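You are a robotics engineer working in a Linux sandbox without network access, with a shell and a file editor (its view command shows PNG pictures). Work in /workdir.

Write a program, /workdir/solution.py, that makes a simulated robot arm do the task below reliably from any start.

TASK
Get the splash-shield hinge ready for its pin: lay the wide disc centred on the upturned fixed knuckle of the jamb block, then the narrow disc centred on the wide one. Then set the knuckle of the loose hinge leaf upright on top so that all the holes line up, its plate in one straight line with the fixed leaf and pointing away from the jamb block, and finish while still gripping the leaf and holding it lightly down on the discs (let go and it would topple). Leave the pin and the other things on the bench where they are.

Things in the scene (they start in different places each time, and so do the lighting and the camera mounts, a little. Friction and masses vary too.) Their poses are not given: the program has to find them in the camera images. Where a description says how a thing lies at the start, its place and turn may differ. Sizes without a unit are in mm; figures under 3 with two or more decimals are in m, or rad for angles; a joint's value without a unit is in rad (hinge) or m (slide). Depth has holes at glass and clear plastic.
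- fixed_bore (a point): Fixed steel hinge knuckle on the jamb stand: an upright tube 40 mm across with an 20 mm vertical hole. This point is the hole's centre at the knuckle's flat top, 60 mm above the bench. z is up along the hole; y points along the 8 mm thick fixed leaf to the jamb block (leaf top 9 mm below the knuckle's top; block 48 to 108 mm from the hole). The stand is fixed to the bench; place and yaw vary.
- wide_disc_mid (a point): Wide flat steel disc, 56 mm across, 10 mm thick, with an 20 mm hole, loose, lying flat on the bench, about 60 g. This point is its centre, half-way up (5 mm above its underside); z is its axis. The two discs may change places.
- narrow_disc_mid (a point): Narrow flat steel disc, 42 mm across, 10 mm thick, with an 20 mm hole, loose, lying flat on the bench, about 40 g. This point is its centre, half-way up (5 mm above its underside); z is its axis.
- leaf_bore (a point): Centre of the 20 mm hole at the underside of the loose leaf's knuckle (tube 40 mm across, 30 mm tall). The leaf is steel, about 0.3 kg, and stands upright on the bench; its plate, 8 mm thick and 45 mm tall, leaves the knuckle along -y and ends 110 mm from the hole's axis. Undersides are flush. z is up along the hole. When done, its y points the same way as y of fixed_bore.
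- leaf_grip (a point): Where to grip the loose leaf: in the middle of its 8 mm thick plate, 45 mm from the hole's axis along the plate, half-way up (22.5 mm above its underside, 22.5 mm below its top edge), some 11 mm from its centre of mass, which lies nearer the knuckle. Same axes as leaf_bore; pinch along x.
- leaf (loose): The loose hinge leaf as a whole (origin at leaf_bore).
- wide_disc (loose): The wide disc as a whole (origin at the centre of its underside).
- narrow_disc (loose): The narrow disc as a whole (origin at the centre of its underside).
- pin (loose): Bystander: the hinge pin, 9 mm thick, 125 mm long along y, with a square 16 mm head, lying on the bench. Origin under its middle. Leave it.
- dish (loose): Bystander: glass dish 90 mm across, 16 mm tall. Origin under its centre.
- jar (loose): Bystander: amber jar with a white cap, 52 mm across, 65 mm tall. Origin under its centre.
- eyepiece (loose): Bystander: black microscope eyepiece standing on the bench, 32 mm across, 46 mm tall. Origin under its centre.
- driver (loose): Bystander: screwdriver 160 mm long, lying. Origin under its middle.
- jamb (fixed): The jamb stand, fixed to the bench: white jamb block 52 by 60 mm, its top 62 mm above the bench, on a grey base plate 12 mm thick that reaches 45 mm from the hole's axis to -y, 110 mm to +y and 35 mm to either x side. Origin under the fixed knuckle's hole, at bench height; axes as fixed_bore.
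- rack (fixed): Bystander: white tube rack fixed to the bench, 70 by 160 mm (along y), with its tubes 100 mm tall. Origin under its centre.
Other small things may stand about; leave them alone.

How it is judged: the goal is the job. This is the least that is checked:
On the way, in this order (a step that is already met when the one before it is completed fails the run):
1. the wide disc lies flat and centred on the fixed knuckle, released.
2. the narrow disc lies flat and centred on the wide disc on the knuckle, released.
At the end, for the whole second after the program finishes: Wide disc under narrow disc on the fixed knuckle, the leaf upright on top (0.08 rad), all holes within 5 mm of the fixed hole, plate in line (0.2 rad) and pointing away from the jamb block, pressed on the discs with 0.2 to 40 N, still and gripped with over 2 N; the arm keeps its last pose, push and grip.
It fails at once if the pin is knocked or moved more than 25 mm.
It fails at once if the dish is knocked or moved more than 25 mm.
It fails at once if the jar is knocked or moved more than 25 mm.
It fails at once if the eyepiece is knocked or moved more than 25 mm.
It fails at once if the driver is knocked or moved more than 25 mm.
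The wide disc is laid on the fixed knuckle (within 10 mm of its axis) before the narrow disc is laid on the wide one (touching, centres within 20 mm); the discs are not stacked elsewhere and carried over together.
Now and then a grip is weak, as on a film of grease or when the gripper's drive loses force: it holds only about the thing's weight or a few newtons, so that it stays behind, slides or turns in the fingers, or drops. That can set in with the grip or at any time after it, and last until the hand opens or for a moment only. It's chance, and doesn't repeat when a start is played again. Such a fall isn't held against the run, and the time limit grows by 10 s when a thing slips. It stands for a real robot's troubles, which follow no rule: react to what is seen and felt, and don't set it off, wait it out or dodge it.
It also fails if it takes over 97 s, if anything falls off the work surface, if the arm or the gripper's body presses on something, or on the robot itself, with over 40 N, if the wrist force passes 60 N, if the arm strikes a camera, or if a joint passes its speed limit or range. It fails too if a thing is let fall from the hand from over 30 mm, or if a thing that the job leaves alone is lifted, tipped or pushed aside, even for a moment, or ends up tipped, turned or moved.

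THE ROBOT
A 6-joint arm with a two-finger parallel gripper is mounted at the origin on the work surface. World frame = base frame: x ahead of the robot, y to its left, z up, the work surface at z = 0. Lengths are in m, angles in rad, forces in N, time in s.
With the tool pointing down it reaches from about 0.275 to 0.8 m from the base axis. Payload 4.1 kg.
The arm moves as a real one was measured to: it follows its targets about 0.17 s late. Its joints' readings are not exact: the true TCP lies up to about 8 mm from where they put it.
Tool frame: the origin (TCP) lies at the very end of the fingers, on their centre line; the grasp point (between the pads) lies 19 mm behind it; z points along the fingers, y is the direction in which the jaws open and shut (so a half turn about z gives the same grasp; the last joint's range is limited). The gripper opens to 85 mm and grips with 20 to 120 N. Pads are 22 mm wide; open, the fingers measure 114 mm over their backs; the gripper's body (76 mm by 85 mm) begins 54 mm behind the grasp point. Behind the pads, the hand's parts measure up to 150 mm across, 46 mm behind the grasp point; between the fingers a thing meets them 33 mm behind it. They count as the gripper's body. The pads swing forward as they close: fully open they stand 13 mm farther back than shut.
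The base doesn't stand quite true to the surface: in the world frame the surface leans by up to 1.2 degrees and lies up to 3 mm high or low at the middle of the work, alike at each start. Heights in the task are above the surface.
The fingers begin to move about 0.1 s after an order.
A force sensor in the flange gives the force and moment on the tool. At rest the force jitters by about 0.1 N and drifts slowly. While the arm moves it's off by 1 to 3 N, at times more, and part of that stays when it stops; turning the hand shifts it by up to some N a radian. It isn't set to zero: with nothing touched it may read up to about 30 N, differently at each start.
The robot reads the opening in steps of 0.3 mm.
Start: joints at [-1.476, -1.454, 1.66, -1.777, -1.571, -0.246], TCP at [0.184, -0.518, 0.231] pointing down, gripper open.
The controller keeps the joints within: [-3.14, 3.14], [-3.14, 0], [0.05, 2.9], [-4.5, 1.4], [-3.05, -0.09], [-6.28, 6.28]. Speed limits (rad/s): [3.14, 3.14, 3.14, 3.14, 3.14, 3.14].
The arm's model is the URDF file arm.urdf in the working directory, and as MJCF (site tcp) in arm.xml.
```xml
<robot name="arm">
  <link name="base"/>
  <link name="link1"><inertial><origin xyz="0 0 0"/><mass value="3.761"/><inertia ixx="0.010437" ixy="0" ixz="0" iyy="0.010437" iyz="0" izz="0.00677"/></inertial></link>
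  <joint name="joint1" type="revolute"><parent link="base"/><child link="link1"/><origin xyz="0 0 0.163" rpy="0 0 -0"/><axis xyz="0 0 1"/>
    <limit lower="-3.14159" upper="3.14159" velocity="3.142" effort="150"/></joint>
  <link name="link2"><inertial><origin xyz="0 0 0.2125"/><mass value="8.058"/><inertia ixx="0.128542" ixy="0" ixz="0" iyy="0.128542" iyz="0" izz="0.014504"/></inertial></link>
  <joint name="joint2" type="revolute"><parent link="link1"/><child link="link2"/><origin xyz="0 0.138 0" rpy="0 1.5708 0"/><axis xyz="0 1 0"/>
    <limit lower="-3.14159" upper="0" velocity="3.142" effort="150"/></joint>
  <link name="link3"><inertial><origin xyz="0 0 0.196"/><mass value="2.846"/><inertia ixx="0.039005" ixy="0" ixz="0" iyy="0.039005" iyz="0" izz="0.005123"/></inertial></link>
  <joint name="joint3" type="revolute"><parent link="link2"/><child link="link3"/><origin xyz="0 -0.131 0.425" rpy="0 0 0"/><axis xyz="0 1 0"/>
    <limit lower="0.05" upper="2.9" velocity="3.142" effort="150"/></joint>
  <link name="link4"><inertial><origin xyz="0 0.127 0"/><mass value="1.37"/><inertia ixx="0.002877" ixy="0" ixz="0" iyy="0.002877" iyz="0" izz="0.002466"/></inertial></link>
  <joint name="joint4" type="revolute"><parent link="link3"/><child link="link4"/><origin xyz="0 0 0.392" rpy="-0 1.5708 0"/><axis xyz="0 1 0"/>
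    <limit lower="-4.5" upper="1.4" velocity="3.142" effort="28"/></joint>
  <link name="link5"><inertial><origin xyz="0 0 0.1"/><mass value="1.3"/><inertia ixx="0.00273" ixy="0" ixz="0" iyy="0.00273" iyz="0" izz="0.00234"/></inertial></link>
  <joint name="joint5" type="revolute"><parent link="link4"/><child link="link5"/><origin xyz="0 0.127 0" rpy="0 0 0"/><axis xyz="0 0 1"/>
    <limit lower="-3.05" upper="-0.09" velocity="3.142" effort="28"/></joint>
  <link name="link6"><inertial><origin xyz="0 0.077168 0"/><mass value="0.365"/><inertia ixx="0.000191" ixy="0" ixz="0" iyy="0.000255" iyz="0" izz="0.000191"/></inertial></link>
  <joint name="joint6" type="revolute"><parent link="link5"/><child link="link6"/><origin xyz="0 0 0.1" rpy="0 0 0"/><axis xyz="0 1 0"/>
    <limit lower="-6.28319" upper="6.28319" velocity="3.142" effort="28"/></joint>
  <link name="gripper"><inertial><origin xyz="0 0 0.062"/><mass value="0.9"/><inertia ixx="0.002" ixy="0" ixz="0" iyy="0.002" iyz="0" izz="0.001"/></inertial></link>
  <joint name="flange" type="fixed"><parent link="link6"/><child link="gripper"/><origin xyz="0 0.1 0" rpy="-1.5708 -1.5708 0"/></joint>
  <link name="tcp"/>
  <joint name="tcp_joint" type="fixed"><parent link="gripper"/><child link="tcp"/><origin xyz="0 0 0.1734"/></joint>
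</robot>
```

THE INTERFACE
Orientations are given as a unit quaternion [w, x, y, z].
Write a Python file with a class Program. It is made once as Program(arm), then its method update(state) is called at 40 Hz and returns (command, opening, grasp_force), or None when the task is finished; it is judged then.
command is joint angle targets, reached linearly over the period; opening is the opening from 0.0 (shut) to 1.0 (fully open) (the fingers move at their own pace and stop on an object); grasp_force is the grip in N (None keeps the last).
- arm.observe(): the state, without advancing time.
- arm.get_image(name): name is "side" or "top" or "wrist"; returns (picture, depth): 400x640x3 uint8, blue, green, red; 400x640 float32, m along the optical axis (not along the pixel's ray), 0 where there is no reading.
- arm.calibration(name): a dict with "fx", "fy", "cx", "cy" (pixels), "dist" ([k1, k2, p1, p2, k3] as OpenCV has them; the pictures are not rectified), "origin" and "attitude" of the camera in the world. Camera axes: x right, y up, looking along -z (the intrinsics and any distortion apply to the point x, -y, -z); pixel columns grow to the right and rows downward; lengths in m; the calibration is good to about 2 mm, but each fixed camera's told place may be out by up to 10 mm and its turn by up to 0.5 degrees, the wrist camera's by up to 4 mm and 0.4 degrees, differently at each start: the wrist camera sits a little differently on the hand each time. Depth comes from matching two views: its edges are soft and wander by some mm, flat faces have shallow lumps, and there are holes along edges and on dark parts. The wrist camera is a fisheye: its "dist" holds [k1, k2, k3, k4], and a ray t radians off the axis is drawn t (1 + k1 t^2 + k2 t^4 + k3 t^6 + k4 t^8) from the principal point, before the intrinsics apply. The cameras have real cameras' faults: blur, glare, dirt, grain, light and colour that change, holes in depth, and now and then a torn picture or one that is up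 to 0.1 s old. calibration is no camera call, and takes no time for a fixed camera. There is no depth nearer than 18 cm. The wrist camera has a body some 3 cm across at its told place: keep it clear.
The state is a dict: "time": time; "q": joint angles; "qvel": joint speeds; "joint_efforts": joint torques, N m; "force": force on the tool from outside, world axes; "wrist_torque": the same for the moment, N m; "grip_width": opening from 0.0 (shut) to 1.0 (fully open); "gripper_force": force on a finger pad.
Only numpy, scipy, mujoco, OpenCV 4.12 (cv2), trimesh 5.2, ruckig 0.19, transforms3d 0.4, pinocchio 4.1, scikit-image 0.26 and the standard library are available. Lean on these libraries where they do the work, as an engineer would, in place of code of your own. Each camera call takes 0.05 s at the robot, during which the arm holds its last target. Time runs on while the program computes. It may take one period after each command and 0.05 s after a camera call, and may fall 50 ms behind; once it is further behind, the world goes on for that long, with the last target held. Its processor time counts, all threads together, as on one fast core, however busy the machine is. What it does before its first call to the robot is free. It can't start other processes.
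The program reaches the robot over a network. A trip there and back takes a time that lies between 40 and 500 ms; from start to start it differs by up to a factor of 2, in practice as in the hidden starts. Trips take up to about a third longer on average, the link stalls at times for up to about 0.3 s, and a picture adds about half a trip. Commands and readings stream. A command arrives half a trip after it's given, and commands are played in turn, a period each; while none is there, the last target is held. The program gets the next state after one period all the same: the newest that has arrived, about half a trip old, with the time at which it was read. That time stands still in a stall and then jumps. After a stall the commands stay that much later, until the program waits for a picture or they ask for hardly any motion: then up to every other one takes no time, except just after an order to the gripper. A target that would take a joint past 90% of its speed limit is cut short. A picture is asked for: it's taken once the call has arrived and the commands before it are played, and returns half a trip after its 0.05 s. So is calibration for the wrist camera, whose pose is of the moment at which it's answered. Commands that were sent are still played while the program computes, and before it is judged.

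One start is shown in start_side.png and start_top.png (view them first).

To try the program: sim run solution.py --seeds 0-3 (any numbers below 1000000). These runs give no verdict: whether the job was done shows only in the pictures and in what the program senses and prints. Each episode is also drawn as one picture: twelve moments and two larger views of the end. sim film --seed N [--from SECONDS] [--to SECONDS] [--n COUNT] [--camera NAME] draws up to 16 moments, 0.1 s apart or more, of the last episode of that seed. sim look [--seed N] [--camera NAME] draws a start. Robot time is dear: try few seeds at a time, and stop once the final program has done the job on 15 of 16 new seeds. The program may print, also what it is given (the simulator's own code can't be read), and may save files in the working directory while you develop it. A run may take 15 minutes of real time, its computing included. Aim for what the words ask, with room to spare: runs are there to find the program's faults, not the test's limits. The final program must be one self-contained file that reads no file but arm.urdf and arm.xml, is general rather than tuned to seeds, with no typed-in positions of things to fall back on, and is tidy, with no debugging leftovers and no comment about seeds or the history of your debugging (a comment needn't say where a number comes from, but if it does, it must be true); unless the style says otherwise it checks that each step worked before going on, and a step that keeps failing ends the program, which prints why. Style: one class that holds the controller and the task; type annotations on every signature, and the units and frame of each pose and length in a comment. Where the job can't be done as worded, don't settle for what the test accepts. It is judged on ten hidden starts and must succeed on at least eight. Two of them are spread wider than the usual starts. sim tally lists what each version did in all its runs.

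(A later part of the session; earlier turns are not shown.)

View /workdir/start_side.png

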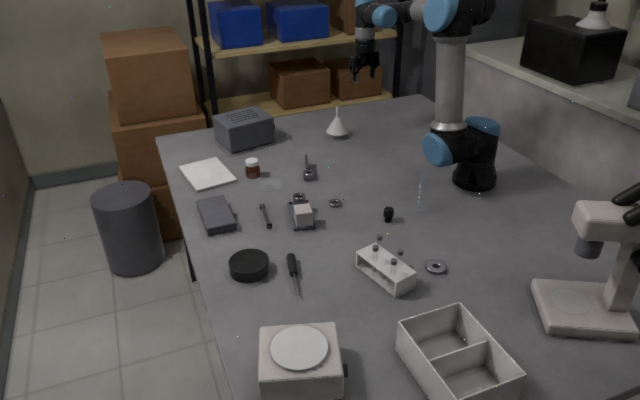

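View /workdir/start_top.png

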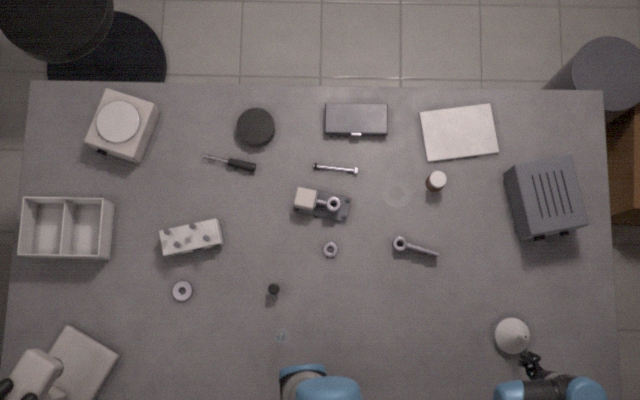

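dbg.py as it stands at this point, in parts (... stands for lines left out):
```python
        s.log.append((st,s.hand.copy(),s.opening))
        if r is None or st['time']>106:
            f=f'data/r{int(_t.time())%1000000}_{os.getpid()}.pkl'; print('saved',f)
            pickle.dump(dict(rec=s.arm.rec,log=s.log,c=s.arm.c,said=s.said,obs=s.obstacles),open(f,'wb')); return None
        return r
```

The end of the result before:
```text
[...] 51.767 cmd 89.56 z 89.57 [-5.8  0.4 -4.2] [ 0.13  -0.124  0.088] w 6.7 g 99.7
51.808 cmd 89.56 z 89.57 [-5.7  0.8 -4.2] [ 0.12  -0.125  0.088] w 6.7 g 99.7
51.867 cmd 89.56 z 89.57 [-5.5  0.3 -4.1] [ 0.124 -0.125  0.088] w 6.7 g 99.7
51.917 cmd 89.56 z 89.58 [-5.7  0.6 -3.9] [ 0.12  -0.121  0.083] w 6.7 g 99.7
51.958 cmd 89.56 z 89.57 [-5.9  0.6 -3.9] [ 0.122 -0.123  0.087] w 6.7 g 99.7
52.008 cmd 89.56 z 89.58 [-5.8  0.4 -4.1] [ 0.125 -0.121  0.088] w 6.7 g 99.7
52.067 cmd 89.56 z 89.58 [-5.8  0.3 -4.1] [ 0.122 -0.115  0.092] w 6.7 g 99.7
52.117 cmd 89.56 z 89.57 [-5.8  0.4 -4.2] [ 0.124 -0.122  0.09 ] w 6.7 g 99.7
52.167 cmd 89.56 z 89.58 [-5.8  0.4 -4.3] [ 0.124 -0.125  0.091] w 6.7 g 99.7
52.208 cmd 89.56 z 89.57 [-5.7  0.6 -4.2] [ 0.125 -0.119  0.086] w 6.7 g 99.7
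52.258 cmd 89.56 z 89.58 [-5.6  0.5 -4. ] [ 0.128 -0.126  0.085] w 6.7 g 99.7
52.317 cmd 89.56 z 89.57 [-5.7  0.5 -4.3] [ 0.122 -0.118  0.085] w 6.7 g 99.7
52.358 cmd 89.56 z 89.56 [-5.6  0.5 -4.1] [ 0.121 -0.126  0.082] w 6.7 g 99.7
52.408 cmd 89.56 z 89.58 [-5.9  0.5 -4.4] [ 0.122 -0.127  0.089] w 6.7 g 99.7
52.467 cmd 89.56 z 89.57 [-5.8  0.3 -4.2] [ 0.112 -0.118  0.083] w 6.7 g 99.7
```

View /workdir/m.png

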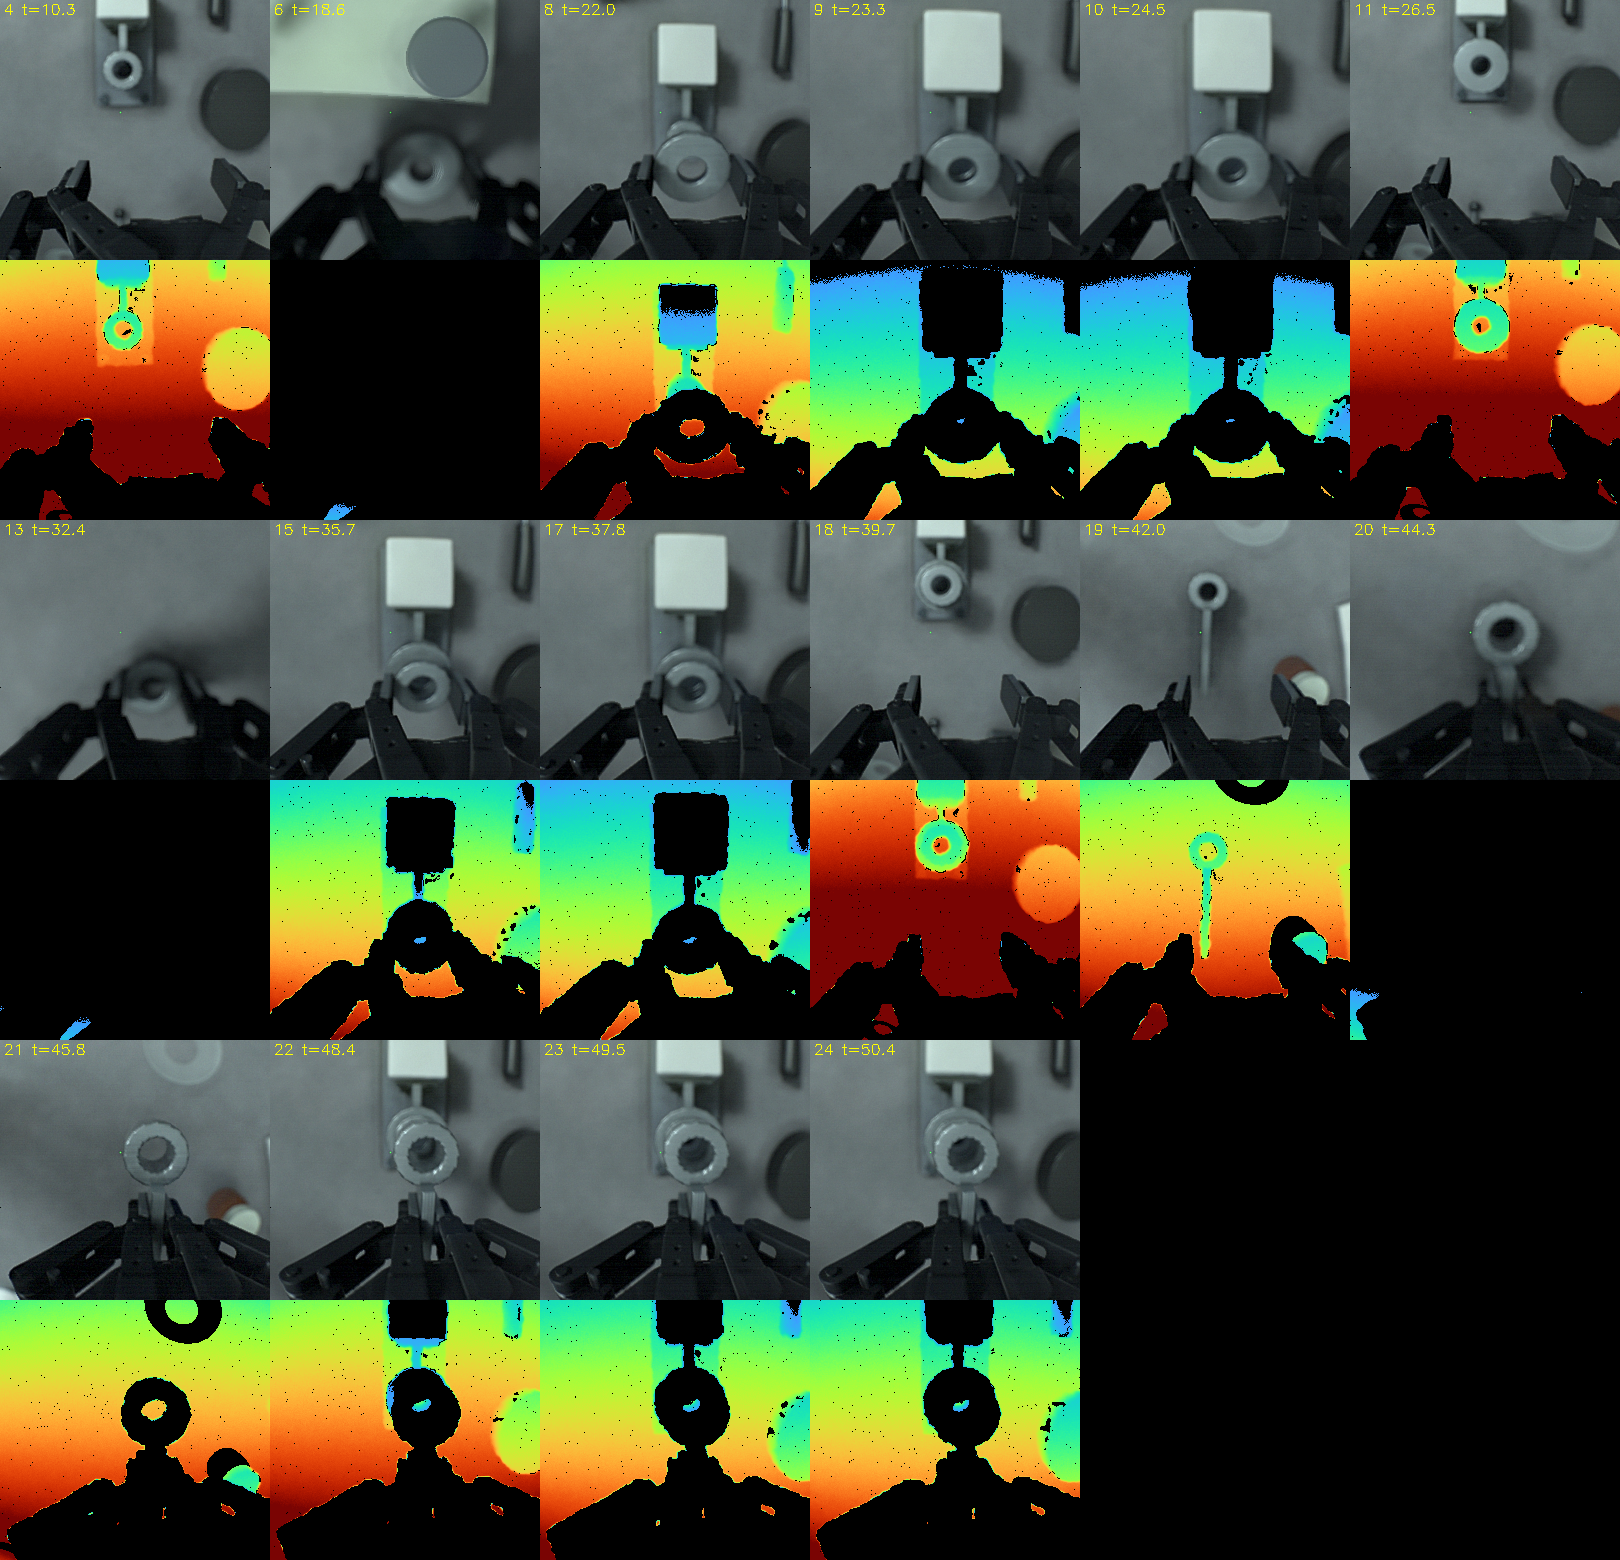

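```bash
cd /workdir; python3 - <<'E'
import re
s=open('solution.py').read()
a=s.index('    # ---- The task ----'); b=s.index('    # ---- Gripper ----')
s=s[:a]+'''    # ---- The task ----

    def _run(self) -> Steps:
        views = yield from self._find_parts()
        yield from self._calibrate_on_knuckle(views)
        stacked, tries = 0, dict.fromkeys(ORDER, 0)
        while True:
            name = ORDER[stacked]
            tries[name] += 1
            if tries[name] > ATTEMPTS:
                raise RuntimeError(f"the {name} could not be put on the stack in {ATTEMPTS} tries")
            yield from self._locate(name)
            if name == "leaf":
                if (yield from self._set_leaf()):
                    return
            else:
                yield from self._lay_disc(name)
            yield from self._let_go(name)
            if self.stack_disturbed:
                stacked = yield from self._check_stack()

    def _survey(self, yaw: float) -> Steps:
        """Views of the whole work area, taken with the hand at a yaw."""
        views = []
        for x, y in sorted(SURVEY, key=lambda place: place[1] * (1 if self.hand[1] < 0 else -1)):
            views.append((yield from self._look_from_above(x, y, yaw)))
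        return views

    def _find_parts(self) -> Steps:
        """Find every part roughly; return the views that it took."""
        views = []
        for yaw in (-np.pi / 2, np.pi / 2):
            views += yield from self._survey(yaw)
            self._map_obstacles(views)
            missing = [name for name in RADIUS if not self._find(name, views, [THICKNESS[name]])]
            if not missing:
                return views
        raise RuntimeError(f"not to be seen: {', '.join(missing)}")

    def _calibrate_on_knuckle(self, views: list[View]) -> Steps:
        """See the fixed knuckle with the hand turned both ways: the camera's offset changes sign."""
        seen = []
        for turn in (-np.pi / 2, np.pi / 2):
            if not (yield from self._inspect("jamb", self.parts["jamb"][5] + turn)):
                raise RuntimeError("the fixed knuckle can't be made out from close by")
            seen.append(self.parts["jamb"].copy())
        error = self._axes(self.hand).T @ (seen[1] - seen[0])[:3] / 2 * (1, 1, 0)  # m, hand frame
        if np.linalg.norm(error) > 0.012:
            raise RuntimeError("the two views of the fixed knuckle disagree")
        self.camera_place -= error
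        self.parts["jamb"][:3] -= self._axes(self.hand) @ error
        for name in ORDER:
            self.parts[name][:3] -= views[0]["axes"] @ error
        self._map_obstacles(views)
        self._say(f"the camera sits {np.round(-error[:2] * 1e3, 1)} mm from its told place")

    def _locate(self, name: str) -> Steps:
        """Measure a loose part from close by. If it has gone astray, search nearby, then everywhere."""
        if name not in self.astray and (yield from self._inspect(name, self._grasp_yaw(name))):
            return
        self.astray.discard(name)
        levels = [THICKNESS[name]] if name == "leaf" else list(np.arange(0.010, 0.085, 0.006))
        for everywhere in (False, True):
            if everywhere:
                views = yield from self._survey(self.hand[5])
            else:
                views = [(yield from self._look_from_above(*self.parts[name][:2], self.hand[5]))]
            if self._find(name, views, levels) and (yield from self._inspect(name, self._grasp_yaw(name))):
                return
        raise RuntimeError(f"the {name} is lost, or lies so that it can't be picked up")

    def _lay_disc(self, name: str) -> Steps:
        """Bring a disc onto the stack, where it is left gripped. _check_stack tells how that went."""
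        goal = self._seat_pose(name)
        if not (yield from self._pick(name)):
            return
        over = self._shift(goal, 0.0, 0.0, self._carry_rise(name, goal))
        lifted = self._shift(self.hand, 0.0, 0.0, max(over[2] - self.hand[2], APPROACH))
        if (yield from self._carry(name, [lifted, over, self._shift(goal, 0.0, 0.0, APPROACH)])):
            self.stack_disturbed = True
            travel = yield from self._touch(APPROACH + 0.002)
            self._say(f"touch {travel}")

    def _set_leaf(self) -> Steps:
        """Bring the leaf onto the discs and hold it down. False if it has to be gripped anew."""
        goal = self._seat_pose("leaf")
        if not (yield from self._pick("leaf")):
            return False
        home = self.hand
        over = self._shift(goal, 0.0, 0.0, self._carry_rise("leaf", goal))
        lifted = self._shift(home, 0.0, 0.0, over[2] - home[2])
        for pose in (lifted, self._shift(over, -0.06, 0.0, 0.0)):
            if not (yield from self._carry("leaf", [pose])):
                return False
            if not (yield from self._leaf_sits_true()):
                break
        else:
            if not (yield from self._carry("leaf", [over, self._shift(goal, 0.0, 0.0, APPROACH)])):
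                return False
            self.stack_disturbed = True
            if (yield from self._press_leaf()):
                return True
            if not (yield from self._carry("leaf", [self._shift(over, 0.0, 0.0, 0.01)])):
                return False
        self._say("the leaf has shifted in the fingers: putting it back")
        if (yield from self._carry("leaf", [lifted, self._shift(home, 0.0, 0.0, 0.045)])):
            yield from self._touch(0.048, 0.015)
        return False

    def _press_leaf(self) -> Steps:
        """Lower the leaf onto the discs and press lightly. False if the contact isn't as it should be."""
        travel = yield from self._touch(APPROACH + SEAT_TOLERANCE)
        self._say(f"touch {travel}")
        if travel is None or travel < APPROACH - SEAT_TOLERANCE:
            return False
        contact, depth, force = self.hand, 0.0, TOUCH_FORCE
        for _ in range(3):
            depth = min(depth + (PRESS_FORCE - force) / STIFFNESS, 0.0007)
            self._command(self._shift(contact, 0.0, 0.0, -depth))
            yield from self._wait(0.45)
            force = (yield from self._mean_push()) - self.tare
            self._say(f"press {depth} {force}")
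            if abs(force - PRESS_FORCE) < PRESS_FORCE / 2:
                break
        if force < 1.0 or not self._holding("leaf"):
            return False
        self._say(f"done: the leaf met the discs {(APPROACH - travel) * 1e3:+.1f} mm from the expected height, "
                  f"is pressed with {force:.1f} N and gripped with {self.state['gripper_force']:.0f} N")
        return True

    def _check_stack(self) -> Steps:
        """Look down the stack; return how many discs, from below, lie flat and centred."""
        knuckle = self.parts["jamb"]
        view = yield from self._look_down(self._shift(knuckle, 0.0, 0.0, 0.02), knuckle[5] + np.pi / 2)
        self.stack_disturbed = False
        cells = self._grid(knuckle[:2], (0.02, 0.02), 0.001)
        face = np.abs(np.linalg.norm(cells - knuckle[:2], axis=-1) - 0.015) < 0.002
        top = np.nanmedian(self._slice(view, cells[face], SEAT["narrow disc"]))
        self.ceiling[np.linalg.norm(self.cells - knuckle[:2], axis=-1) < 0.03] = top
        good = []
        for name in ORDER[:2]:
            level = SEAT[name] + THICKNESS[name]
            drop = SEAT[name] if name == "wide disc" else THICKNESS[name]
            centre = self._fit_ring(view, name, knuckle[:2], level, drop) if top > level - 0.004 else None
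            if centre is None or min(abs(top - seat) for seat in SEAT.values()) > 0.003:
                if np.linalg.norm(self.parts[name][:2] - knuckle[:2]) < 0.03:
                    self.astray.add(name)
                good.append(False)
                continue
            self.astray.discard(name)
            self.parts[name], self.levels[name] = self._part_pose(view, centre, level, knuckle[5]), level
            miss = np.linalg.norm(centre - knuckle[:2])
            self._say(f"the {name} lies on the stack, {miss * 1e3:.1f} mm off the fixed hole")
            good.append(miss < CENTRED)
        return (good + [False]).index(False)

    def _grasp_pose(self, name: str, part: Array, yaw: float) -> Array:
        """The hand's pose when it grips a part that has the given pose."""
        along = -LEAF_GRIP if name == "leaf" else 0.0
        drop = THICKNESS[name] - TIP_GAP[name] + self._tip_setback(self._grip_size(name))
        return np.r_[self._shift(part, 0.0, along, -drop)[:5], self._near_yaw(yaw)]

    def _seat_pose(self, name: str) -> Array:
        """The hand's pose when it holds a part in its place in the stack."""
        seated = self._shift(self.parts["jamb"], 0.0, 0.0, SEAT[name] + THICKNESS[name] - THICKNESS["jamb"])
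        return self._grasp_pose(name, seated, seated[5] + np.pi / 2)

    def _pick(self, name: str) -> Steps:
        """Grip a part that has just been measured; return whether it is between the fingers."""
        part = self.parts[name]
        grasp = self._grasp_pose(name, part, self._grasp_yaw(name))
        self.opening, self.grip = self._open_size(name), GRIP_FORCE[name]
        yield from self._travel(self._shift(grasp, 0.0, 0.0, self.hand[2] - grasp[2]))
        if not self.bench_touched:
            grasp = yield from self._calibrate_on_bench(name, grasp)
        yield from self._move(grasp, 0.2)
        yield from self._settle()
        self.opening = 0.0
        yield from self._wait(1.2, lambda: self.state["gripper_force"] > 0.8 * self.grip)
        yield from self._wait(0.1)
        own = np.linalg.norm(self.cells - part[:2], axis=-1) < RADIUS[name] + 0.007
        self.ceiling[own & (self.ceiling < 0.02)] = 0.0
        self.stack_disturbed |= self._near_stack()
        if not self._holding(name):
            self._say(f"the {name} is not between the fingers")
        return self._holding(name)

    def _calibrate_on_bench(self, name: str, grasp: Array) -> Steps:
        """Touch the bench beside a part to learn the camera's height on the hand; return the grasp corrected."""
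        sink = TIP_GAP[name] + self._tip_setback(self.opening) - self._tip_setback(self._grip_size(name))
        yield from self._move(self._shift(grasp, 0.0, 0.0, APPROACH - sink), 0.2)
        travel = yield from self._touch(2 * APPROACH, 0.006)
        if travel is None:
            raise RuntimeError("the bench is not felt where it is seen")
        error = APPROACH - travel  # m, the bench lies this much higher than it is seen
        self.camera_place[2] += error
        for pose in self.parts.values():
            pose[2] += error
        self.bench_touched = True
        self._say(f"the bench is felt {error * 1e3:+.1f} mm from where it is seen")
        return self._shift(grasp, 0.0, 0.0, error)

    def _carry(self, name: str, path: list[Array]) -> Steps:
        """Move a gripped part through hand poses; stop and return False if it slips out."""
        for pose in path:
            yield from self._move(pose, 0.3, lambda: not self._holding(name))
            if not self._holding(name):
                self._say(f"the {name} has slipped out of the fingers")
                self.parts[name][:2] = self._forward(self.state["q"])[0][:2]
                self.astray.add(name)
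                self.stack_disturbed |= self._near_stack()
                return False
        return True

    def _near_stack(self) -> bool:
        return bool(np.linalg.norm((self.hand - self.parts["jamb"])[:2]) < 0.09)

    def _let_go(self, name: str) -> Steps:
        self.opening = self._open_size(name)
        yield from self._wait(1.5, lambda: self._width() > self.opening - 0.002)

'''+s[b:]

a=s.index('    # ---- Clearance ----'); b=s.index('    def _look(self)')
s=s[:a]+'''    # ---- Clearance ----

    def _map_obstacles(self, views: list[View]) -> None:
        """Carve away the space that the views see through. Glass and hidden places remain."""
        left = np.ones(self.ceiling.shape, bool)
        self.ceiling[:] = 0.0
        for level in np.arange(0.005, 0.13, 0.01):
            for view in views:
                if left.any():
                    left[left] = ~(self._slice(view, self.cells[left], level) < level - 0.001)
            self.ceiling[left] = level + 0.01

    def _tallest(self, start: Array, end: Array, reach: float) -> float:
        """The greatest obstacle height within reach (m) of the line between two poses, m."""
        occupied = self.ceiling > 0
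        line, offset = (end - start)[:2], self.cells[occupied] - start[:2]
        along = np.clip(offset @ line / max(line @ line, 1e-9), 0.0, 1.0)
        near = np.linalg.norm(offset - np.outer(along, line), axis=1) < reach
        return self.ceiling[occupied][near].max(initial=0.0)

    def _carry_rise(self, name: str, goal: Array) -> float:
        """How far above its seat a part is carried from the hand's place to the goal, m."""
        reach = 0.09 if name == "leaf" else 0.06
        return max(self._tallest(self.hand, goal, reach) + APPROACH - SEAT[name], APPROACH + 0.004)

    def _grasp_yaw(self, name: str) -> float:
        """The hand's yaw for a grasp: clear of the neighbours, with little turning afterwards."""
        part = self.parts[name]
        if name == "leaf":
            return part[5] + np.pi / 2
        near = (np.linalg.norm(self.cells - part[:2], axis=-1) < 0.12) & (self.ceiling > 0)
        rises = self.ceiling[near] - self.levels[name]
        tops = np.c_[self.cells[near] - part[:2], rises] @ self._axes(np.r_[part[:5], 0.0])
        tops = tops[(np.hypot(tops[:, 0], tops[:, 1]) > RADIUS[name] + 0.007) | (tops[:, 2] > 0.02)]
        heights = tops[:, 2] + THICKNESS[name]  # m above the part's underside
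        jaw = self._open_size(name) / 2
        # The hand as boxes: centre x, half x, half y, height above the fingertips; m, hand frame.
        boxes = [(0.0, 0.012, jaw + 0.015, 0.004), (0.0, 0.02, jaw + 0.03, 0.025), (0.0, 0.02, 0.075, 0.045),
                 (0.0, 0.042, 0.045, 0.065), (0.068, 0.02, 0.04, 0.115)]
        usual = self.parts["jamb"][5] + np.pi / 2

        def merit(turn: float) -> float:
            local = tops[:, :2] @ self._turning(usual + turn)
            gaps = np.concatenate([
                np.linalg.norm(np.maximum(np.abs(local[heights > z] - (x, 0.0)) - (dx, dy), 0.0), axis=1)
                for x, dx, dy, z in boxes])
            return gaps.min(initial=0.02) - 1e-4 * np.sum(gaps == 0) - 0.002 * abs(turn)

        return usual + max(np.radians(np.arange(-120, 121, 10)), key=merit)

    # ---- Vision ----

    def _look_from_above(self, x: float, y: float, yaw: float) -> Steps:
        """A wide view with the camera high over a world x, y (m)."""
        above = np.array([x, y, SURVEY_HEIGHT, 0.0, 0.0, self._near_yaw(yaw)])
        yield from self._travel(self._shift(above, *-self.camera_place[:2], 0.0))
        return (yield from self._look())

    def _look_down(self, target: Array, yaw: float) -> Steps:
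        """A close view with the camera straight over a pose."""
        over = np.r_[target[:3], self.parts["jamb"][3:5], self._near_yaw(yaw)]
        spot = self._shift(over, *((0.0, 0.0, LOOK_RANGE) - self.camera_place))
        spot[2] = max(spot[2], self._tallest(spot, spot, 0.07) + 0.015)
        yield from self._travel(spot)
        return (yield from self._look())

'''+s[b:]

a=s.index('    def _lift_onto('); b=s.index('    # ---- Motion ----')
s=s[:a]+'''    def _lift_onto(self, view: View, places: Array, level: Any) -> Array:
        """World points for world x, y at a level (one, or one each) above the bench of a view."""
        camera = view["tcp"] + view["axes"] @ self.camera_place
        z = (places - camera[:2]) @ view["plane"][:2] + view["plane"][2] + camera[2] + level
        return np.concatenate([places, z[..., None]], axis=-1)

    def _sample(self, view: View, points: Array) -> Array:
        """The height seen along the ray through each point (m, hand frame); NaN where none is."""
        local = (points.reshape(-1, 3) - self.camera_place) @ self.camera_axes
        rays = local[:, None, :2] / np.maximum(local[:, None, 2:], 1e-3)
        pixels = cv2.fisheye.distortPoints(rays, self.intrinsics, self.distortion)[:, 0]
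        seen = ndimage.map_coordinates(view["height"], pixels.T[::-1], order=1, cval=np.nan)
        return seen.reshape(points.shape[:-1])

    def _slice(self, view: View, places: Array, level: Any) -> Array:
        """The height seen through each world x, y at a level. A top at that level shows in its true shape."""
        return self._sample(view, (self._lift_onto(view, places, level) - view["tcp"]) @ view["axes"])

    @staticmethod
    def _grid(centre: Any, half: Any, cell: float) -> Array:
        """A grid of x, y about a centre, m; the first index runs along x."""
        spans = [c + cell * np.arange(-round(h / cell), round(h / cell) + 1) for c, h in zip(centre, half)]
        return np.stack(np.meshgrid(*spans, indexing="ij"), axis=-1)

    @staticmethod
    def _turning(yaw: float) -> Array:
        return Rotation.from_euler("z", yaw).as_matrix()[:2, :2]

    def _part_pose(self, view: View, place: Array, level: float, yaw: float, slope: Any = 0.0) -> Array:
        """The pose of a top face at a world x, y and a level; slope is its rise over the bench along x, y."""
        rise = np.arctan(view["plane"][:2] + slope)
        return np.r_[self._lift_onto(view, place, level), rise[1], -rise[0], yaw]

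    def _outline(self, name: str, yaw: float) -> tuple[Array, Array]:
        """Kernels on the map's cells, about the hole's axis: a part from above, and the margin round it."""
        half = 0.12 if name in ARMS else RADIUS[name] + 0.008
        x, y = np.moveaxis(self._grid((0.0, 0.0), (half, half), MAP_CELL) @ self._turning(yaw), -1, 0)
        inside = np.minimum(RADIUS[name] - np.hypot(x, y), np.hypot(x, y) - HOLE_RADIUS)
        for width, start, end in ARMS.get(name, []):
            inside = np.maximum(inside, np.minimum(width - np.abs(x), np.minimum(y - start, end - y)))
        body = np.clip(0.5 + inside / MAP_CELL, 0.0, 1.0)
        margin = (1.0 - body) * (inside > -0.010)
        return body / body.sum(), margin / margin.sum()

    def _find(self, name: str, views: list[View], levels: list[float]) -> bool:
        """Find a part roughly by its outline, with its top at one of the levels, and note its pose."""
        cameras = np.array([view["tcp"] + view["axes"] @ self.camera_place for view in views])
        ranges = np.linalg.norm(self.cells - cameras[:, None, None, :2], axis=-1)
        best, found = 0.45, False
        for level in levels:
            slices = np.array([self._slice(view, self.cells, level) for view in views])
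            nearest = (ranges + np.isnan(slices)).argmin(axis=0)
            seen = np.take_along_axis(slices, nearest[None], axis=0)[0]
            below, above = {"jamb": (0.024, 0.01), "leaf": (0.015, 0.02)}.get(name, (0.005, 0.005))
            filled, empty = (seen > level - below) & (seen < level + above), seen <= level - below
            if level > THICKNESS[name]:  # a fallen disc that rests on something stands out above the map
                filled &= self.ceiling < level
                empty |= self.ceiling >= level
            for yaw in np.radians(np.arange(0, 360, 5)) if name in ARMS else [0.0]:
                body, margin = self._outline(name, yaw)
                score = cv2.filter2D(np.float32(filled), -1, body) * cv2.filter2D(np.float32(empty), -1, margin)
                peak = np.unravel_index(score.argmax(), score.shape)
                if score[peak] > best:
                    best, found, self.levels[name] = score[peak], True, level
                    self.parts[name] = self._part_pose(views[nearest[peak]], self.cells[peak], level, yaw)
        self._say(f"{name}: {best:.2f} {self.parts.get(name)} {self.levels.get(name)}")
        return found

    def _inspect(self, name: str, yaw: float) -> Steps:
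        """Look straight down a part's hole and note its exact pose; False if it isn't where it was noted."""
        for _ in range(2):
            view = yield from self._look_down(self.parts[name], yaw)
            if self._measure(name, view):
                return True
        return False

    def _measure(self, name: str, view: View) -> bool:
        centre, yaw, level, slope = self.parts[name][:2], self.parts[name][5], self.levels[name], np.zeros(2)
        drop = 0.048 if name == "jamb" else THICKNESS[name]
        for band in (0.012, 0.005):
            face = self._fit_face(view, name, centre, level, slope, band)
            if face is None:
                return False
            if name not in ARMS:
                level, slope = face[0], face[1:] * (np.linalg.norm(face[1:]) > 0.07)
            centre = self._fit_ring(view, name, centre, level, drop, slope)
            if centre is None:
                return False
        self._say(f"face {face.round(4)}")
        if name in ARMS:
            yaw = self._fit_yaw(view, name, centre, yaw)
            if yaw is None or abs(face[0] - level) > 0.004:
                return False
        self.parts[name], self.levels[name] = self._part_pose(view, centre, level, yaw, slope), level
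        return True

    def _fit_face(self, view: View, name: str, centre: Array, level: float, slope: Array,
                  band: float) -> Optional[Array]:
        """The level and the slope along x, y of a ring's top, from what lies within band (m) of a guess."""
        offsets = self._grid((0.0, 0.0), (0.03, 0.03), 0.001).reshape(-1, 2)
        r = np.linalg.norm(offsets, axis=1)
        offsets = offsets[(r > HOLE_RADIUS + 0.003) & (r < RADIUS[name] - 0.003)]
        expected = level + offsets @ slope
        seen = self._slice(view, centre + offsets, expected)
        used = (np.abs(seen - expected) < band) & (seen > 0.007)
        if used.mean() < 0.3:
            return None
        basis = np.c_[np.ones(used.sum()), offsets[used]]
        return optimize.least_squares(lambda face: basis @ face - seen[used], np.r_[level, slope],
                                      loss="soft_l1", f_scale=0.001, x_scale=(0.001, 0.1, 0.1)).x

    def _fit_ring(self, view: View, name: str, centre: Array, level: float, drop: float,
                  slope: Any = (0.0, 0.0)) -> Optional[Array]:
        """The world x, y of a part's ring, whose top stands drop (m) above its surroundings; None if none fits."""
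        cells = self._grid(centre, (0.045, 0.045), 0.001).reshape(-1, 2)
        tops = level + (cells - centre) @ slope
        seen = self._slice(view, cells, tops)
        filled = np.clip((seen - tops + drop) / drop, 0.0, 1.0)
        known = seen < tops + 0.02
        across = self._turning(self.parts[name][5])[:, 0]

        def misfit(place: Array, blur: float, used: Array) -> Array:
            r = np.linalg.norm(cells[used] - place, axis=1)
            return special.expit((RADIUS[name] - r) / blur) * special.expit((r - HOLE_RADIUS) / blur) - filled[used]

        for blur, rim in ((0.002, 0.012), (0.001, 0.005), (0.001, 0.005)):
            r = np.linalg.norm(cells - centre, axis=1)
            used = known & (r < RADIUS[name] + rim)
            if name in ARMS:
                used &= (np.abs((cells - centre) @ across) > 0.009) | (r < 0.015)
            if used.sum() < 600:
                return None
            fit = optimize.least_squares(misfit, centre, args=(blur, used), x_scale=0.001, max_nfev=15)
            centre = fit.x
        self._say(f"{name}: rms {np.sqrt(np.mean(fit.fun**2)):.2f} at {np.round(centre * 1e3, 1)}")
        return centre if np.sqrt(np.mean(fit.fun**2)) < 0.3 else None

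    def _fit_yaw(self, view: View, name: str, centre: Array, yaw: float) -> Optional[float]:
        """A part's yaw, from the bearing of its plate or block as seen from its hole."""
        width, start, end = ARMS[name][-1]
        for slack in (0.016, 0.006):
            local = self._grid((0.0, (start + end) / 2), (width + slack, (end - start) / 2), 0.001).reshape(-1, 2)
            local = local[np.abs(local[:, 1]) > RADIUS[name] + 0.01]
            seen = self._slice(view, centre + local @ self._turning(yaw).T, ARM_TOP[name])
            top = local[np.abs(seen - ARM_TOP[name]) < 0.02]
            if len(top) < 200:
                return None
            yaw -= np.arctan(top[:, 0].mean() / top[:, 1].mean())
        return yaw

    def _leaf_sits_true(self) -> Steps:
        """Whether the leaf is still where it was gripped. Its knuckle is too near for depth: a silhouette."""
        view = yield from self._look()
        bottom = -TIP_GAP["leaf"]  # m, hand frame
        top = bottom + THICKNESS["leaf"]
        cells = self._grid((LEAF_GRIP + 0.008, 0.0), (0.022, 0.03), 0.001).reshape(-1, 2)
        points = np.c_[cells, np.full(len(cells), top)]
        blind = np.isnan(self._sample(view, points))
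        rays = points - self.camera_place

        def misfit(slip: Array) -> Array:
            """slip: the underside's shift along the hand's x, y, z and the top's shift along x, m."""
            radii = []
            for x, z in ((slip[0], bottom), (slip[3], top)):
                hits = self.camera_place + rays * ((z + slip[2] - self.camera_place[2]) / rays[:, 2:])
                radii.append(np.hypot(hits[:, 0] - LEAF_GRIP - x, hits[:, 1] - slip[1]))
            return (special.expit((RADIUS["leaf"] - np.minimum(*radii)) / 0.0007)
                    * special.expit((np.maximum(*radii) - HOLE_RADIUS) / 0.0007) - blind)

        fit = optimize.least_squares(misfit, np.zeros(4), x_scale=0.001, max_nfev=20)
        self._say(f"in hand {np.round(fit.x * 1e3, 1)} rms {np.sqrt(np.mean(fit.fun**2)):.2f}")
        return bool(np.abs(fit.x[:2]).max() < 0.003 and abs(fit.x[2]) < 0.008)

'''+s[b:]

a=s.index('    def _travel(')
s=s[:a]+'''    def _travel(self, goal: Array) -> Steps:
        """Move the empty hand to a pose, over whatever stands between."""
        z = max(self._tallest(self.hand, goal, 0.07) + 0.015, 0.06)
        if np.linalg.norm((goal - self.hand)[:2]) > 0.1 or self.hand[2] < z - 0.02:
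            z = max(z, 0.1)
        if self.hand[2] < z - 0.002:
            yield from self._move(self._shift(self.hand, 0.0, 0.0, z - self.hand[2]))
        if goal[2] < z - 0.002:
            yield from self._move(self._shift(goal, 0.0, 0.0, z - goal[2]))
        yield from self._move(goal)

    def _wait(self, duration: float, done: Optional[Callable[[], bool]] = None) -> Steps:
        for _ in range(round(duration / PERIOD)):
            if done is not None and done():
                return
            yield

    def _settle(self) -> Steps:
        yield from self._wait(1.5, lambda: np.abs(self.state["q"] - self.joints).max() < 4e-4)

    def _push(self) -> float:
        """The force that the sensor reads up along the hand, N."""
        return self.state["force"] @ self._axes(self.hand)[:, 2]

    def _mean_push(self) -> Steps:
        readings = []
        for _ in range(4):
            yield
            readings.append(self._push())
        return np.mean(readings)

    def _touch(self, limit: float, speed: float = 0.008) -> Steps:
        """Lower the hand until it meets something. Return how far that was (m), or None beyond limit."""
        yield from self._settle()
        self.tare = yield from self._mean_push()
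        start, sent, pushes = self.hand, 0.0, [0.0]
        for _ in range(round(3 * (limit / speed + 1.0) / PERIOD)):
            reached = (start[:3] - self._forward(self.state["q"])[0]) @ self._axes(start)[:, 2]
            pushes.append(self._push() - self.tare)
            touching = min(pushes[-2:]) > TOUCH_FORCE
            if touching or reached > limit:
                self._command(self._shift(start, 0.0, 0.0, -reached))
                return reached if touching else None
            # The target never leads the arm by much, so a late reading can't build up a large force.
            sent = min(sent + speed * PERIOD, reached + 0.2 * speed)
            self._command(self._shift(start, 0.0, 0.0, -sent))
            yield
        return None
'''
s=s.replace('''        self.views: list[View] = []  # the latest survey
        self.parts: dict[str, Array] = {}  # poses where last seen
        self.obstacles = np.empty((0, 3))  # world x, y and the height that may be occupied, m
        self.bench_touched = False
''','''        self.parts: dict[str, Array] = {}  # poses where last seen
        self.levels: dict[str, float] = {}  # heights of those poses, m
        self.astray: set[str] = set()  # parts that have fallen since
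        self.cells = self._grid(MAP_CENTRE, MAP_HALF, MAP_CELL)  # world x, y, m
        self.ceiling = np.zeros(self.cells.shape[:2])  # height up to which a cell may be occupied, m
        self.bench_touched = False
        self.stack_disturbed = False  # the stack may have changed since it was last seen
        self.tare = 0.0  # N, what the force sensor read before the last touch
''')
s=s.replace('LEAF_GRIP = 0.042  # m along the plate from the hole\'s axis','''ARM_TOP = {"jamb": 0.062, "leaf": 0.045}  # m, height of the block and of the plate
LEAF_GRIP = 0.040  # m from the hole's axis: the pads cover the grip point and the centre of mass''')
s=s.replace('# Parts, m:','ORDER = ("wide disc", "narrow disc", "leaf")\n# Parts, m:')
s=s.replace('[(0.56, -0.22), (0.56, 0.04), (0.54, 0.30)]','[(0.56, -0.22), (0.57, 0.06), (0.54, 0.33)]')
s=s.replace('TRAVEL_HEIGHT = 0.15  # of the TCP\n','')
s=s.replace('''TOUCH_FORCE = 4.0  # N
PRESS_FORCE = 6.0  # N
CENTRED = 0.002 ''','''APPROACH = 0.008  # m above an expected contact, from where the hand feels its way
SEAT_TOLERANCE = 0.002  # m, the leaf has shifted if it meets the discs further from the expected height
TOUCH_FORCE = 2.5  # N
PRESS_FORCE = 6.0  # N
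STIFFNESS = 12e3  # N/m, of the arm along the hand
CENTRED = 0.002 ''')
s=s.replace('"wide disc": 0.002, "narrow disc": 0.002,','"wide disc": 0.0025, "narrow disc": 0.0025,')
open('solution.py','w').write(s)
E
sed -i 's/obs=s.obstacles/obs=s.ceiling/' dbg.py
cat >> v.py <<'E'
def replay(d):
    import solution as S
    class A:
        r=None
        def observe(s): return s.r['st'] if s.r else d['log'][0][0]
        def calibration(s,n): return d['c']
        def get_image(s,n): return s.r['im'],s.r['d']
    a=A(); p=S.Program(a); p._settle=lambda: iter(())
    def at(i):
        a.r=d['rec'][i]; p.camera_place=a.r['cam'].copy(); p.parts={k:v.copy() for k,v in a.r['parts'].items()}; p.hand=a.r['hand']; p.state=a.r['st']
    def view(i): at(i); return run(p._look())
    return S,p,at,view
def run(g):
    try:
        while 1: next(g)
    except StopIteration as e: return e.value
E
python3 -c "
from v import *
d=load('r216092'); S,p,at,view=replay(d); S.LEAF_GRIP=.042
for i in (21,22): at(i); run(p._leaf_sits_true())
p.levels=dict(S.THICKNESS)
for n,i in (('jamb',3),('jamb',4),('wide disc',5),('narrow disc',12),('leaf',19)): print(p._measure(n,view(i)),p.parts[n])
trace(d,30.4,31,2);trace(d,43.8,44.4,2)"
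```

```text
 45.8 s  in hand [-0.8 -0.4 -1.2 -0.1] rms 0.13
 48.4 s  in hand [ 6.4  0.1 -1.  -0.2] rms 0.15
  7.6 s  jamb: rms 0.13 at [704.9 179.8]
  7.6 s  jamb: rms 0.13 at [704.9 179.8]
  7.6 s  face [0.0604 0.0076 0.0086]
True [ 0.7049  0.1798  0.0622 -0.0073 -0.0138  0.2756]
 10.3 s  jamb: rms 0.13 at [698.3 173. ]
 10.3 s  jamb: rms 0.14 at [698.3 173. ]
 10.3 s  face [0.0603 0.0065 0.0066]
True [ 0.6983  0.173   0.0619 -0.0149 -0.0119  0.2798]
 12.4 s  wide disc: rms 0.09 at [474.5 305.9]
 12.4 s  wide disc: rms 0.09 at [474.5 305.9]
 12.4 s  face [ 0.0101  0.0017 -0.0013]
True [ 0.4745  0.3059  0.0094 -0.008  -0.0089  0.    ]
 28.6 s  narrow disc: rms 0.10 at [480.   63.8]
 28.6 s  narrow disc: rms 0.11 at [480.   63.8]
 28.6 s  face [ 0.0101  0.0094 -0.0003]
True [ 0.48    0.0638  0.0126 -0.0151 -0.0095  0.    ]
 42.0 s  leaf: rms 0.11 at [ 615.7 -285.8]
 42.0 s  leaf: rms 0.11 at [ 615.7 -285.8]
 42.0 s  face [ 0.0303  0.0026 -0.0062]
True [ 0.6157 -0.2858  0.0384 -0.0223 -0.0091  6.0671]
30.417 cmd 1.60 z 1.64 [ 1.8  0.9 -5. ] [0.017 0.067 0.008] w 57.9 g 0.0
30.467 cmd 1.60 z 1.61 [ 2.   0.8 -4.8] [0.017 0.063 0.002] w 57.9 g 0.0
30.517 cmd 1.60 z 1.61 [ 1.8  0.7 -5. ] [ 0.022  0.063 -0.   ] w 57.9 g 0.0
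30.567 cmd 1.60 z 1.60 [ 1.8  0.7 -5. ] [ 0.023  0.059 -0.002] w 55.5 g 0.0
30.617 cmd 1.60 z 1.61 [ 1.9  0.7 -4.7] [0.02  0.06  0.006] w 48.5 g 0.0
30.667 cmd 1.60 z 1.61 [-1.6  1.5  9. ] [0.096 0.939 0.004] w 41.3 g 18.3
30.725 cmd 1.60 z 2.01 [0.9 0.8 2.6] [0.092 0.367 0.001] w 40.0 g 39.3
30.775 cmd 1.60 z 2.01 [0.9 1.  2.3] [ 0.102  0.316 -0.001] w 40.0 g 39.3
30.817 cmd 1.60 z 2.00 [1.1 1.  2.2] [0.096 0.3   0.004] w 40.0 g 39.3
30.875 cmd 1.60 z 2.00 [1.1 1.1 2.3] [ 0.1    0.307 -0.002] w 40.0 g 39.3
30.917 cmd 1.60 z 2.01 [1.2 0.8 2.4] [ 0.101  0.305 -0.001] w 40.0 g 39.3
30.967 cmd 1.60 z 2.01 [1.1 1.  2.4] [ 0.102  0.3   -0.001] w 40.0 g 39.3
43.825 cmd 15.09 z 15.10 [-2.5  1.3 -4.9] [-0.023  0.061  0.046] w 32.0 g 0.0
43.875 cmd 15.09 z 15.10 [-2.8  1.2 -4.9] [-0.014  0.062  0.045] w 32.0 g 0.0
43.933 cmd 15.09 z 15.10 [-2.6  1.3 -5.2] [-0.015  0.052  0.053] w 24.8 g 0.0
43.983 cmd 15.09 z 15.10 [-2.5  1.6 -5.1] [-0.027  0.047  0.047] w 17.6 g 0.0
44.033 cmd 15.09 z 15.08 [-2.8  1.2 -5. ] [-0.019  0.055  0.051] w 10.1 g 0.0
44.075 cmd 15.09 z 15.26 [-2.6  1.  -6.1] [-0.076  0.03   0.051] w 6.7 g 99.0
44.125 cmd 15.09 z 15.24 [-2.8  1.6 -3.1] [-0.011  0.079  0.053] w 6.7 g 99.9
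44.183 cmd 15.09 z 15.23 [-3.1  1.7 -3.4] [-0.021  0.056  0.05 ] w 6.7 g 99.9
44.383 cmd 15.25 z 15.24 [-2.9  1.5 -3.5] [-0.012  0.054  0.053] w 6.7 g 99.9
```

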